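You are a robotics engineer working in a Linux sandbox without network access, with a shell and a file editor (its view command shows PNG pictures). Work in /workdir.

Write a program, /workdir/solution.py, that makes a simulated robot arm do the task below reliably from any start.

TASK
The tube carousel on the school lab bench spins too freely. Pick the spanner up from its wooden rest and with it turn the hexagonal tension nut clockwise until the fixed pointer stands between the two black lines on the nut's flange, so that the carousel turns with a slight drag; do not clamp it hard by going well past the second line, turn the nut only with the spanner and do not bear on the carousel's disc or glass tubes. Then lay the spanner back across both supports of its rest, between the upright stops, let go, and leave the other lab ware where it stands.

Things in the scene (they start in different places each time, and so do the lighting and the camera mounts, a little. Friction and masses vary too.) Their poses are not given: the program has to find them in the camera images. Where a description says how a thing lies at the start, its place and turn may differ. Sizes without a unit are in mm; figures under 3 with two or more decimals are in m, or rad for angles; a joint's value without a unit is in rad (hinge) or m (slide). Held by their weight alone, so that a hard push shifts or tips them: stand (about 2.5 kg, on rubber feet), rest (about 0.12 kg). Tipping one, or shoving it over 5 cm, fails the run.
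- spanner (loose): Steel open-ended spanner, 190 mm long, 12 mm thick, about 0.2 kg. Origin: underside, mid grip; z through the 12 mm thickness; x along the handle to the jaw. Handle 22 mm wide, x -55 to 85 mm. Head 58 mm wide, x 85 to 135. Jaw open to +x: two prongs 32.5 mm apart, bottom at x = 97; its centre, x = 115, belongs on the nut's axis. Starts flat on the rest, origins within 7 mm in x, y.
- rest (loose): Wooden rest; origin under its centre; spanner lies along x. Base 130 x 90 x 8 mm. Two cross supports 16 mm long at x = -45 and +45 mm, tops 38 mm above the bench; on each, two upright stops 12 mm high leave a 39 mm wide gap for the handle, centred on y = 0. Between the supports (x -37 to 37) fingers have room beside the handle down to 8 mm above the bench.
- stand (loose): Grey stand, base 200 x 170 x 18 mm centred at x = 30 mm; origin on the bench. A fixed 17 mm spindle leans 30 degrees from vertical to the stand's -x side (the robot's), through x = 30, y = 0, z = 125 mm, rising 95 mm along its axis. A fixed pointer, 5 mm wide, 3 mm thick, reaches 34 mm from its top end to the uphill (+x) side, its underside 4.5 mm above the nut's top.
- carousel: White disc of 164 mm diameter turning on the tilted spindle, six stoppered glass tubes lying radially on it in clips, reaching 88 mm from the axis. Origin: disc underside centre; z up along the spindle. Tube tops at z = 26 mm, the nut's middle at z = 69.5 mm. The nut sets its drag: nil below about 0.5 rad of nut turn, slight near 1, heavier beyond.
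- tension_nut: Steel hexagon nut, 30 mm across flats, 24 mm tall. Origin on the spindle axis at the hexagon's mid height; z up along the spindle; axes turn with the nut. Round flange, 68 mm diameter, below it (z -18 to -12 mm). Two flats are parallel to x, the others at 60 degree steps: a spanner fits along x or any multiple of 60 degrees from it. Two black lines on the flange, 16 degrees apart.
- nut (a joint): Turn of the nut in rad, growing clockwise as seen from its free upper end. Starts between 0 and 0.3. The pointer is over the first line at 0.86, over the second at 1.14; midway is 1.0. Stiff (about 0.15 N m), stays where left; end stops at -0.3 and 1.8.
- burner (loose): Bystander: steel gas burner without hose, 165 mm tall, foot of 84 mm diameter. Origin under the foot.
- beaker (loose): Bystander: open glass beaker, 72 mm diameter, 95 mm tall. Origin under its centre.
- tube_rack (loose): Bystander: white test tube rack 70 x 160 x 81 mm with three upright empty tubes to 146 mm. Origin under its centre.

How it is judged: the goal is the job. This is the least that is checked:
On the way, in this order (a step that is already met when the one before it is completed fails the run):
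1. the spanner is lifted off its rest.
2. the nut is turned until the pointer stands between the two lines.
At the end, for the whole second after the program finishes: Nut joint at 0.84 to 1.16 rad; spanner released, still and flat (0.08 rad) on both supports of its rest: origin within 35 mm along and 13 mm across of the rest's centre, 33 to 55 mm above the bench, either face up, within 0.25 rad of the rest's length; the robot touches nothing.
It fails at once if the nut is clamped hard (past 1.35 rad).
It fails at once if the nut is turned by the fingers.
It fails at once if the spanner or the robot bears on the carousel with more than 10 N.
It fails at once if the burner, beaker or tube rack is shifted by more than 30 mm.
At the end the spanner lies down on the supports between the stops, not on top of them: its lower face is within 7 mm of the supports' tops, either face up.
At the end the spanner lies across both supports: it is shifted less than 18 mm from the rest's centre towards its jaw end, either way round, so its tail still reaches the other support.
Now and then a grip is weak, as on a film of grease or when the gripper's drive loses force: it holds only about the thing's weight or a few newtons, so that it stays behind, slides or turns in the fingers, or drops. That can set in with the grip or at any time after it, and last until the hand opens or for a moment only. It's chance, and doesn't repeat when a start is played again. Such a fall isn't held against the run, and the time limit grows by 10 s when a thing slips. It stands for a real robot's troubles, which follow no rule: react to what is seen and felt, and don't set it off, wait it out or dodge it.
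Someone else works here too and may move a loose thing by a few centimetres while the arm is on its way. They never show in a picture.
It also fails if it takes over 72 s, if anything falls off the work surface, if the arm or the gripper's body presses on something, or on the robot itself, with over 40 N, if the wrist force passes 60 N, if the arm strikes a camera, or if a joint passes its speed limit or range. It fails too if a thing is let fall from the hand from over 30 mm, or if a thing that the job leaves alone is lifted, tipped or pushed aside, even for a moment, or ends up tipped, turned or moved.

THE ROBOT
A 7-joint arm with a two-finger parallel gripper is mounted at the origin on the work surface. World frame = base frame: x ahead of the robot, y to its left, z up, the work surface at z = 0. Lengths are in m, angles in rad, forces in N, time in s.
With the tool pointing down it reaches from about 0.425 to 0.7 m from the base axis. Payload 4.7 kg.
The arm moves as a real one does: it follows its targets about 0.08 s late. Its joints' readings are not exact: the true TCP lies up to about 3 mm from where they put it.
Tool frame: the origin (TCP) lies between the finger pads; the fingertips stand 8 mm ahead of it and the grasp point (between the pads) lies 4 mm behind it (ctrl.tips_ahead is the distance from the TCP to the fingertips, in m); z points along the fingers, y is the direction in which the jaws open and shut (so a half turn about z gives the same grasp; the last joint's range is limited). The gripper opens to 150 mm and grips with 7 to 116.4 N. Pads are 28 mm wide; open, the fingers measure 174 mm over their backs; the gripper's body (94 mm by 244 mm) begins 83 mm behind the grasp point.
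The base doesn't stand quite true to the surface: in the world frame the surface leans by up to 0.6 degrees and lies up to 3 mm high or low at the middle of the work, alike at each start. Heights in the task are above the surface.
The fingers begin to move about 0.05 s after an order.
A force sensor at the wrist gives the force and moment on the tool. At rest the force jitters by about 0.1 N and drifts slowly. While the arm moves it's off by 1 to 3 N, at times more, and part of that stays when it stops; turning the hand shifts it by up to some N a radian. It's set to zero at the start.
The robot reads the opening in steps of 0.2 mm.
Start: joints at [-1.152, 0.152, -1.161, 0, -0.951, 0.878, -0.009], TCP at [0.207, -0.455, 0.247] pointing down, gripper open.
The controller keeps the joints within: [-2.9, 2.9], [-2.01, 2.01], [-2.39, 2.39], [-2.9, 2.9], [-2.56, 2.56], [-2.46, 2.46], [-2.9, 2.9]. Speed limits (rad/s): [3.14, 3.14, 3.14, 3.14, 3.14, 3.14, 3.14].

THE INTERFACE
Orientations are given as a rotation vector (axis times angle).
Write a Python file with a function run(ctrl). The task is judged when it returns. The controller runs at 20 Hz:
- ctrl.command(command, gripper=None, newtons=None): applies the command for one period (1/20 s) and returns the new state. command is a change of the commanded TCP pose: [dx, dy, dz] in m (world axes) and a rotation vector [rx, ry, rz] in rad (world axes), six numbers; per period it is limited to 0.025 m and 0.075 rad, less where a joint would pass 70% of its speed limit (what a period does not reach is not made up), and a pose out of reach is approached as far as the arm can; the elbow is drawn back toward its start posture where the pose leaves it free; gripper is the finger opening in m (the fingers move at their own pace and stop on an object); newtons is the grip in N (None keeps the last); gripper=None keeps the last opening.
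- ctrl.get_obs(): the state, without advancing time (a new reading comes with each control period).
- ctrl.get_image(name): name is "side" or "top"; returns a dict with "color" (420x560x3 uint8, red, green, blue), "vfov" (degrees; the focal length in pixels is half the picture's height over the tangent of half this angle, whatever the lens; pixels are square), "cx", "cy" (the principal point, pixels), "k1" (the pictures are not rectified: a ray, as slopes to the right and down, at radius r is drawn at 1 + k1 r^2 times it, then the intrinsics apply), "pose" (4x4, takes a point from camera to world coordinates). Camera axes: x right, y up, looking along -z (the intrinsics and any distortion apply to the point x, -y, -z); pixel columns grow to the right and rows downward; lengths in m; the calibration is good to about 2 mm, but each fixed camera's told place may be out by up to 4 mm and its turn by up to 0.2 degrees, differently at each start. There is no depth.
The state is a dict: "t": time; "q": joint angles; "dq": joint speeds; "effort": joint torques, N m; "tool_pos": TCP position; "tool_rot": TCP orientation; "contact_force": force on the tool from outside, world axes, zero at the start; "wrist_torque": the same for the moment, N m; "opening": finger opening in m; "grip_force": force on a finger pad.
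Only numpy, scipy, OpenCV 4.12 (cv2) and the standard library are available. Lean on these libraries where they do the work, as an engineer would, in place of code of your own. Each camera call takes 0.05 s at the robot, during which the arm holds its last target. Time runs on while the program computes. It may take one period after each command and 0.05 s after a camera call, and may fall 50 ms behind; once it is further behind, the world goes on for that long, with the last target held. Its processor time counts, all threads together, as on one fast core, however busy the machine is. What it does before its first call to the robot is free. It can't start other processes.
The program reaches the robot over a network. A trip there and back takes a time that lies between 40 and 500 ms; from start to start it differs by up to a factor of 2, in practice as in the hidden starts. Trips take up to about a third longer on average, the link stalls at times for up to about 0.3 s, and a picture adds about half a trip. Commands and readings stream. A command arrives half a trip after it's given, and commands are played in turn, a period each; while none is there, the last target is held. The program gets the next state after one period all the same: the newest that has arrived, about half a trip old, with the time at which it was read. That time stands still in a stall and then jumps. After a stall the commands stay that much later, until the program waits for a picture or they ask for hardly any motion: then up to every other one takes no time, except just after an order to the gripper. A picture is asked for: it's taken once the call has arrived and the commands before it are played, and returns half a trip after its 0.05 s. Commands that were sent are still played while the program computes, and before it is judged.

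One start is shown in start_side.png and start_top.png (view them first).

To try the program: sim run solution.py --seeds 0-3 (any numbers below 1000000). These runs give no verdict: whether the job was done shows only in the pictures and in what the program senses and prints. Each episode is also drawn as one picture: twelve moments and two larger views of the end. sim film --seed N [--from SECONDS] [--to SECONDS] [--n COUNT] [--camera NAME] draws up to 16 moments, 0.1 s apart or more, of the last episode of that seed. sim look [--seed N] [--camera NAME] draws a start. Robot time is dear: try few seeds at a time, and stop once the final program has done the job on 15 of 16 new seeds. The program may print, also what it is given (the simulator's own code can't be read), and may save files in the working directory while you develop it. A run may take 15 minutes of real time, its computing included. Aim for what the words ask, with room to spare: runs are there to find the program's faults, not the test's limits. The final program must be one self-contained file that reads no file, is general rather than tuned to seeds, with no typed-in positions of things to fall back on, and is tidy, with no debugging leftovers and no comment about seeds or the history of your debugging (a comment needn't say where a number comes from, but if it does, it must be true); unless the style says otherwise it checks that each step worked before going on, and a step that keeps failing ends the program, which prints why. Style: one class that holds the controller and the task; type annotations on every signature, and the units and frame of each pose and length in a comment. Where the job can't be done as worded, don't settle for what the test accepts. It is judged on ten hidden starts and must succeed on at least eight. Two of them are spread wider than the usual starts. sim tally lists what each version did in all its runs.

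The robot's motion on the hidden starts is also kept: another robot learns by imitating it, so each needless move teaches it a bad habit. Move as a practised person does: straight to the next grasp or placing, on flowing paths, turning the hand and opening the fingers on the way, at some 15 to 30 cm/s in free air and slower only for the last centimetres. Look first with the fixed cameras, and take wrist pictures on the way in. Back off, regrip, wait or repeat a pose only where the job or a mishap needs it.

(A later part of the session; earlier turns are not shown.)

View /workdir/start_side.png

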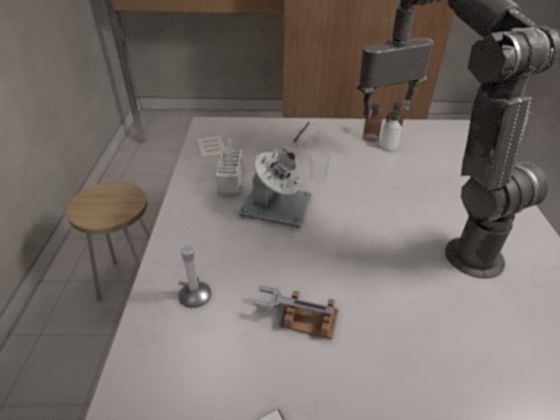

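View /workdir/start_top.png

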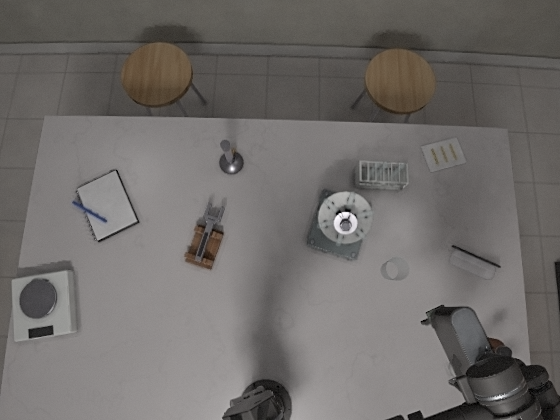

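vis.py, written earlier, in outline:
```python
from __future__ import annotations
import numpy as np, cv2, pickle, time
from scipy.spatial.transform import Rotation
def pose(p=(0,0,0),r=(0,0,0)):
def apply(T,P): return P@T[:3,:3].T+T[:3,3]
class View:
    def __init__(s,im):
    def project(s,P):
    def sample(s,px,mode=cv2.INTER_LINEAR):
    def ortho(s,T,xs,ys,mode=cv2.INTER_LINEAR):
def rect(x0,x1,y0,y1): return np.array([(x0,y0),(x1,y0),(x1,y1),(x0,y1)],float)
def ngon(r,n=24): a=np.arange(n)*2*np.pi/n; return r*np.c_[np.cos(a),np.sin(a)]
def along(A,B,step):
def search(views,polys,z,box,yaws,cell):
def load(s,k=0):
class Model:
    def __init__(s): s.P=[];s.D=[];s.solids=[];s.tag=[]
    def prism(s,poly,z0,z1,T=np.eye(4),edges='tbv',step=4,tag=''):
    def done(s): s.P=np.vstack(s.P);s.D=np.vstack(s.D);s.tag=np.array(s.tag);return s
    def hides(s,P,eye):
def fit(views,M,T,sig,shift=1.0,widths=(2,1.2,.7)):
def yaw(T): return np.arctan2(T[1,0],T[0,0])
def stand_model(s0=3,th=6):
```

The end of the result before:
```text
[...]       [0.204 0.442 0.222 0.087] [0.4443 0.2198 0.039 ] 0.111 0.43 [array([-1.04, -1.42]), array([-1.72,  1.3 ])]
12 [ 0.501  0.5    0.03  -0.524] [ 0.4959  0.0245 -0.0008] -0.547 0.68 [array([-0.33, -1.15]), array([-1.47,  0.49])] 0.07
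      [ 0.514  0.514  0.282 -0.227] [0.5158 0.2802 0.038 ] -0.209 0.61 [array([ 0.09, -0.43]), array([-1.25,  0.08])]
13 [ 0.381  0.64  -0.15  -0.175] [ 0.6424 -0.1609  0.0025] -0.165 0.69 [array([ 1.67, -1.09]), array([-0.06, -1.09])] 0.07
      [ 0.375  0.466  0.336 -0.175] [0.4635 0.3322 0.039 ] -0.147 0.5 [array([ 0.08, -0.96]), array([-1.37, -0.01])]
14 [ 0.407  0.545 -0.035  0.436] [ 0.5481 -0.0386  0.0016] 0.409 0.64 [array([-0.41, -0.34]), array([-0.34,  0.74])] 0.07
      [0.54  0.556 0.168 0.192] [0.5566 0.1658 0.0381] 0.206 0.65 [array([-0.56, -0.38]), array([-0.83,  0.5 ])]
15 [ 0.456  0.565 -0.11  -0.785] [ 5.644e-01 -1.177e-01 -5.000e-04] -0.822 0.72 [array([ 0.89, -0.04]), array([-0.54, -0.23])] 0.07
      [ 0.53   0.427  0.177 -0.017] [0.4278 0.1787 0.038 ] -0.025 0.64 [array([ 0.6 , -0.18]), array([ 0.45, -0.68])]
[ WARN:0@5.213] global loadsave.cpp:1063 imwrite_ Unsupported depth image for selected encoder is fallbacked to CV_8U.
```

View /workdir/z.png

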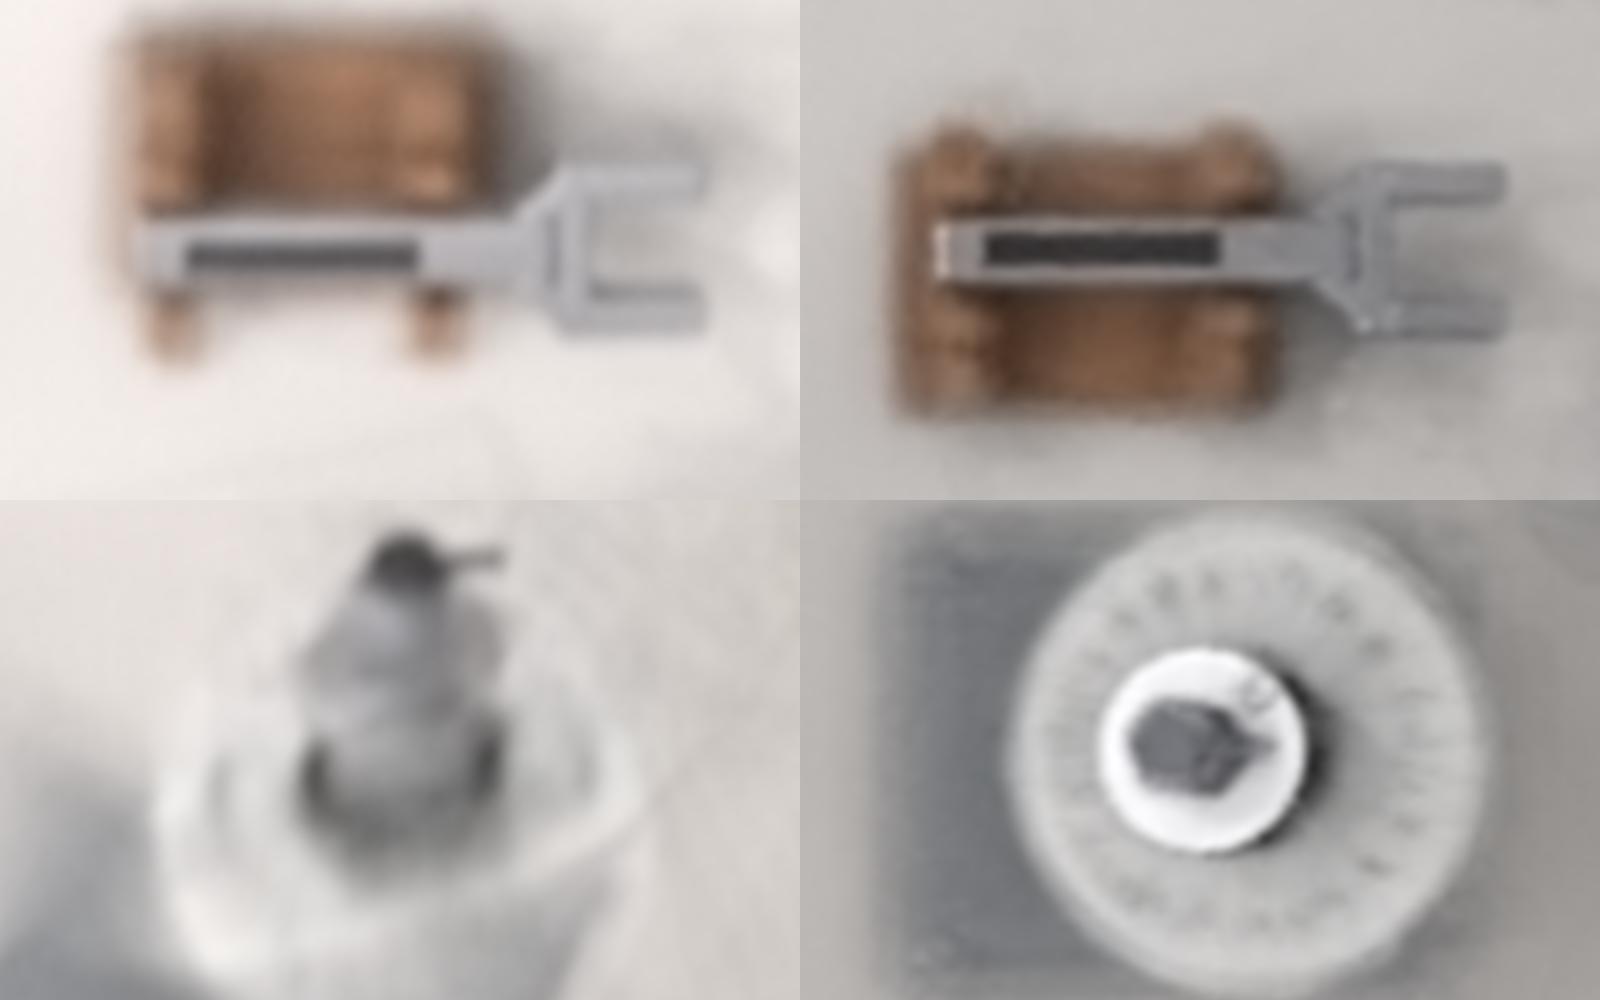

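```bash
cd /workdir; cat >> vis.py <<'E'
OUT=np.array([(-55,-11),(70,-11),(88,-29),(135,-29),(135,-16.25),(97,-16.25),(97,16.25),(135,16.25),(135,29),(88,29),(70,11),(-55,11)],float)
def overlay(v,items,c,R=45,Z=5):
    c=v.project(np.array(c)).round().astype(int)
    im=cv2.getRectSubPix(v.rgb.astype(np.uint8),(2*R+1,2*R+1),(float(c[0]),float(c[1])))[...,::-1]
    im=cv2.resize(im,None,fx=Z,fy=Z,interpolation=cv2.INTER_CUBIC);im=cv2.convertScaleAbs(im,alpha=1.3)
    for M,T in items:
        P=M.P[~M.hides(M.P,apply(inv(T),v.eye))]
        for p in (v.project(apply(T,P))-c+R+.5)*Z-.5: cv2.circle(im,tuple(p.round().astype(int).tolist()),1,(0,0,255),-1)
    return im
E
cat > t2.py <<'E'
from vis import *
R=pickle.load(open('R.pkl','rb'))
def mk(s0=3,th=6,zb=3,zt=18,fl=57.5,cap=12,c0=86,c1=92,gr=0,rd=82,pz=87.5):
    M=Model().prism(rect(-70-gr,130+gr,-85-gr,85+gr),zb,zt,edges='tb',step=6,tag='base').prism(ngon(rd,48),s0,s0+th,SP,'tb',6,'disc').prism(ngon(34,36),s0+fl-6,s0+fl,SP,'t',4,'fl').prism(ngon(16,12),s0+57.5,s0+81.5,SP,'')
    M.prism(ngon(cap,16),s0+c0,s0+c1,SP,'t')
    return M.done()
VV=[load(s) for s in range(16)]
def sc(**k):
    M=mk(**k);q=[]
    for s in range(16):
        V=VV[s]
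        for v,h in zip(V,R[s][1]): v.shift=h.copy()
        q.append(fit(V,M,R[s][0],[.02,.02,.002,.005,.005,.2],widths=(1,.6,.4))[1])
    return round(np.mean(q),4)
for n,vals in dict(s0=range(-4,12,2),th=range(2,11,2),zb=range(0,12,2),zt=range(12,24,2),fl=np.arange(51.5,64,2),cap=range(8,17,2),c1=range(87,100,2),gr=(-2,-1,0,1),rd=(80,81,82,83)).items(): print(n,[(float(v),float(sc(**{n:v}))) for v in vals])
I=[]
for s in(3,7,8,12):
    V=load(s);M=mk();T=fit(V,M,R[s][0],[.02,.02,.002,.005,.005,.2])[0]
    I.append(np.vstack([overlay(v,[(M,T)],apply(T,np.array([.03,0,.08])),R=52) for v in V]))
cv2.imwrite('z.png',np.hstack(I))
E
python3 t2.py
```

View /workdir/z.png

```text
s0 [(-4.0, 0.4532), (-2.0, 0.4637), (0.0, 0.4781), (2.0, 0.4899), (4.0, 0.4995), (6.0, 0.5056), (8.0, 0.5045), (10.0, 0.5027)]
th [(2.0, 0.4812), (4.0, 0.4855), (6.0, 0.4947), (8.0, 0.4982), (10.0, 0.4931)]
zb [(0.0, 0.4858), (2.0, 0.4924), (4.0, 0.4946), (6.0, 0.4942), (8.0, 0.4799), (10.0, 0.4714)]
zt [(12.0, 0.5041), (14.0, 0.5076), (16.0, 0.5088), (18.0, 0.4947), (20.0, 0.4844), (22.0, 0.4794)]
fl [(51.5, 0.4881), (53.5, 0.4943), (55.5, 0.4969), (57.5, 0.4947), (59.5, 0.4896), (61.5, 0.4816), (63.5, 0.4748)]
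cap [(8.0, 0.4831), (10.0, 0.4918), (12.0, 0.4947), (14.0, 0.4885), (16.0, 0.4745)]
c1 [(87.0, 0.4937), (89.0, 0.4976), (91.0, 0.4964), (93.0, 0.4916), (95.0, 0.488), (97.0, 0.4865), (99.0, 0.4847)]
gr [(-2.0, 0.4734), (-1.0, 0.4888), (0.0, 0.4947), (1.0, 0.4906)]
rd [(80.0, 0.4457), (81.0, 0.486), (82.0, 0.4947), (83.0, 0.4567)]
```

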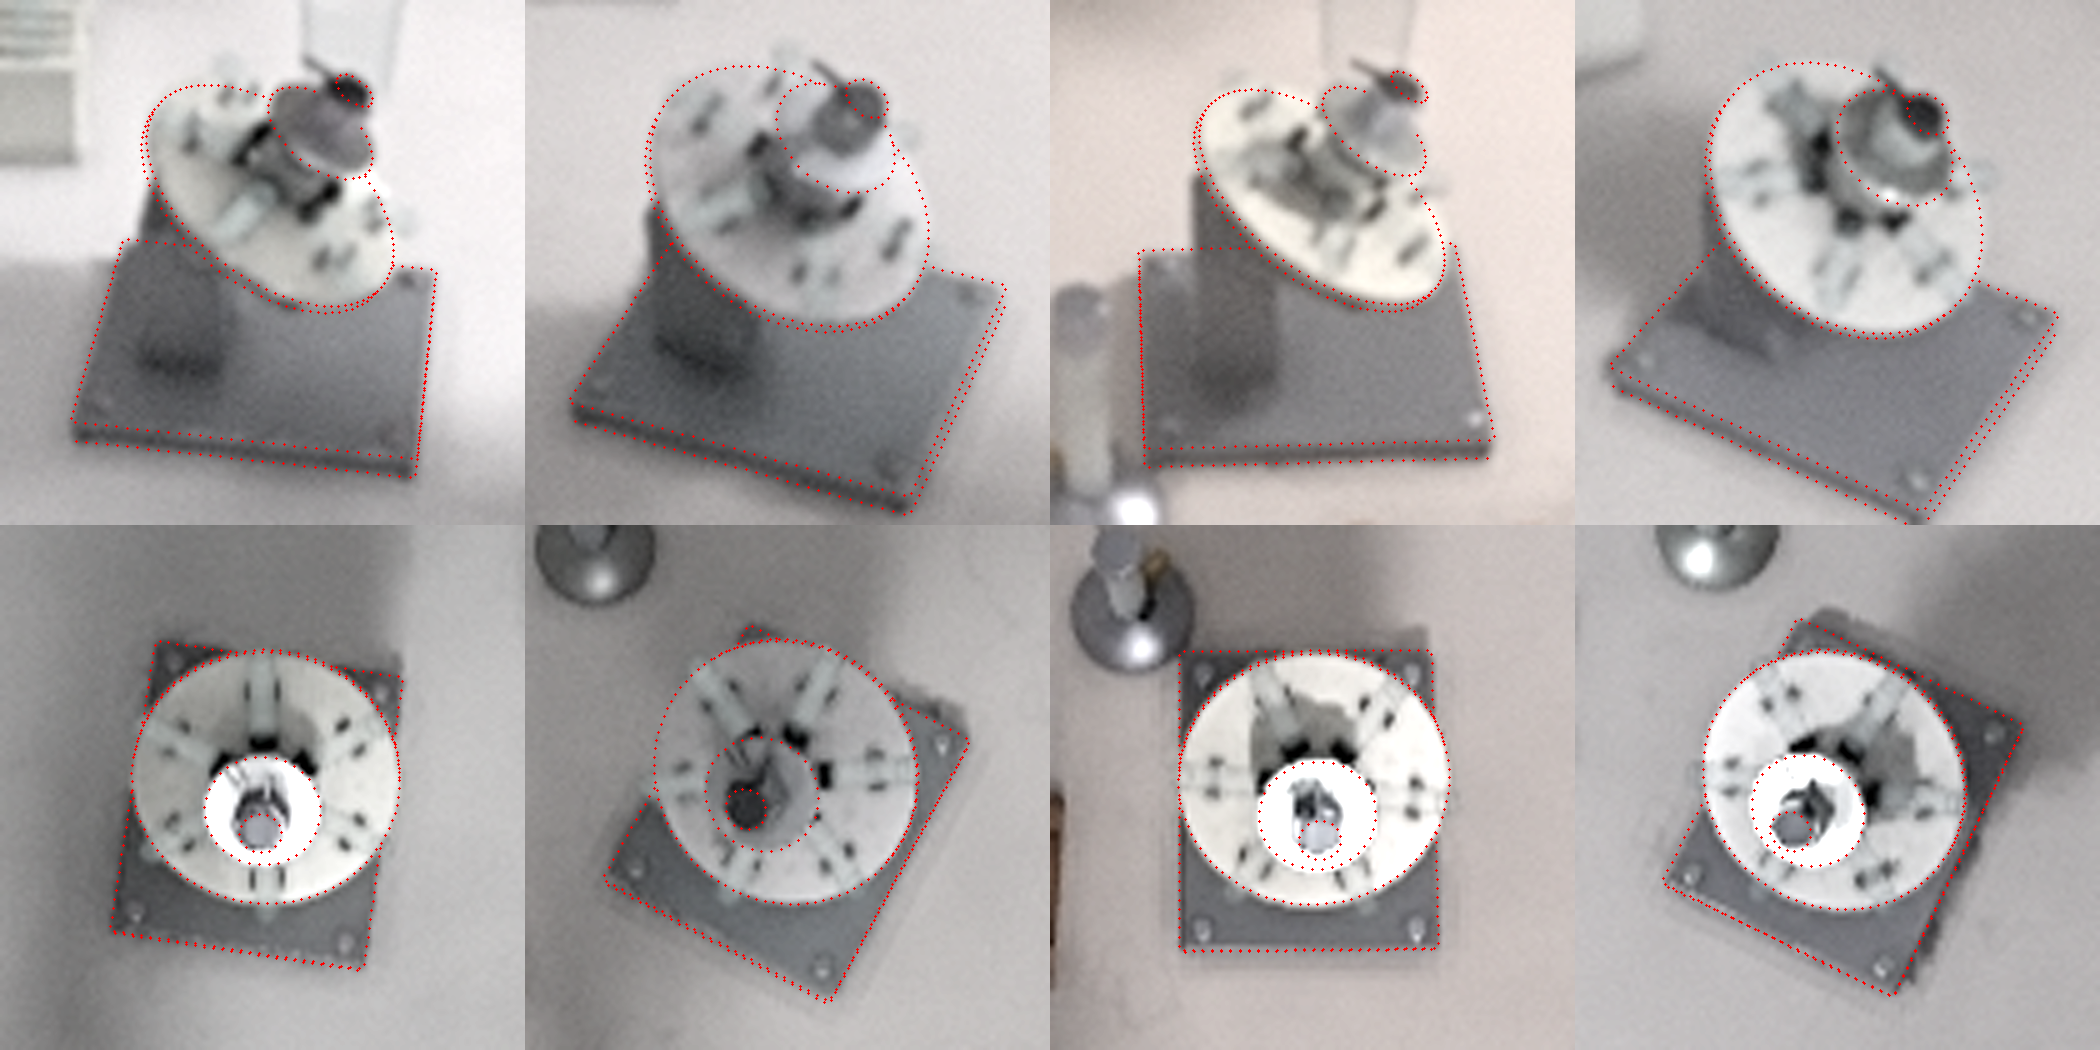

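```bash
cd /workdir; cat > t3.py <<'E'
from vis import *
import sys
R=pickle.load(open('R.pkl','rb'))
def st(s0=6,th=6,zb=3,zt=17,fl=57.5,cap=12,c1=89,gr=0,rd=82,rf=34):
    M=Model().prism(rect(-70-gr,130+gr,-85-gr,85+gr),zb,zt,edges='tb',step=6,tag='base').prism(ngon(rd,48),s0,s0+th,SP,'tb',6,'disc').prism(ngon(rf,36),s0+fl-6,s0+fl,SP,'tb',4,'fl').prism(ngon(16,12),s0+57.5,s0+81.5,SP,'')
    M.prism(ngon(cap,16),s0+84,s0+c1,SP,'t').prism(rect(40,95,-25,25),18,120,edges='')
    return M.done()
def sp(i0=-39,i1=39,iw=5.5,a=70,b=88,hw=29,z=12):
    O=np.array([(-55,-11),(a,-11),(b,-hw),(135,-hw),(135,-16.25),(97,-16.25)],float);O=np.vstack([O,O[::-1]*[1,-1]])
    M=Model().prism(O,12,12,edges='t').prism(O,0,0,edges='t').prism(rect(i0,i1,-iw,iw),z,z,edges='t')
    for p in(rect(-55,97,-11,11),rect(b,135,16.25,hw),rect(b,135,-hw,-16.25),np.array([(a,-11),(b,-hw),(97,-hw),(97,hw),(b,hw),(a,11)])):M.prism(p,0,12,edges='')
    return M.done()
def re(w=35,so=35,sl=8,si=19.5):
    M=Model().prism(rect(-65,65,-45,45),0,8,edges='tb')
    for x in(-45,45):
        M.prism(rect(x-8,x+8,-w,w),8,38,edges='tv').prism(rect(x-sl,x+sl,si,so),38,50,edges='tv').prism(rect(x-sl,x+sl,-so,-si),38,50,edges='tv')
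    return M.done()
VV=[load(s) for s in range(16)]
sg=[.02,.02,.002,.005,.005,.2]
mk=globals()[sys.argv[1]]
seeds=[s for s in range(16) if s!=11 or mk is st]
T0={}
for s in seeds:
    T=R[s][0] if mk is st else R[s][2] if mk is sp else R[s][2]@pose((0,0,-.038))
    T0[s]=fit(VV[s],mk(),T,sg)[0],[v.shift.copy() for v in VV[s]]
def sc(k,ret=False):
    M=mk(**k);q=[]
    for s in seeds:
        for v,h in zip(VV[s],T0[s][1]): v.shift=h.copy()
        q.append(fit(VV[s],M,T0[s][0],sg,widths=(.8,.5)))
    return q if ret else np.mean([a[1] for a in q])
import inspect
k={n:p.default for n,p in inspect.signature(mk).parameters.items()};b=sc(k)
for step in(2,1,1,.5):
    for n in k:
        for d in(step,-step):
            while (c:=sc({**k,n:k[n]+d}))>b: b=c;k[n]+=d
print(k,b)
q=sc(k,True);print('normal',np.mean([a[0][:3,2] for a in q],0),'z',np.mean([a[0][2,3] for a in q]),np.mean([[v.shift for v in VV[s]] for s in seeds],0))
if mk is re: cv2.imwrite('z.png',np.hstack([np.vstack([overlay(v,[(mk(**k),q[s][0])],q[s][0][:3,3]+[0,0,.03],R=36,Z=7) for v in VV[s]]) for s in(2,4,7,9)]))
E
for m in st sp re; do OMP_NUM_THREADS=1 python3 t3.py $m > o_$m.txt 2>&1 & done; wait; cat o_st.txt o_sp.txt o_re.txt
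```

View /workdir/z.png

```text
{'s0': 9.5, 'th': 0.5, 'zb': 3.0, 'zt': 15.5, 'fl': 51.5, 'cap': 12, 'c1': 81, 'gr': 0, 'rd': 82, 'rf': 34} 0.6421153556577324
normal [-2.00649688e-04 -3.79623966e-03  9.99940266e-01] z 0.0002697448756976361 [[ 0.1117393  -0.44199692]
 [ 0.23669949  0.01172919]]
{'i0': -39, 'i1': 39, 'iw': 4.5, 'a': 70, 'b': 89, 'hw': 28, 'z': 13} 0.5275917267596145
normal [ 4.95762333e-04 -1.93003756e-03  9.99980179e-01] z 0.03833276406652596 [[ 0.21579972 -0.30990274]
 [-0.45568638 -0.40199907]]
{'w': 38, 'so': 41, 'sl': 7.5, 'si': 19.5} 0.5147352779148504
normal [-1.92297795e-03 -9.20710066e-04  9.99980091e-01] z 0.0004134391747426386 [[ 0.07023285  0.14819144]
 [-0.15634855 -0.21675828]]
```

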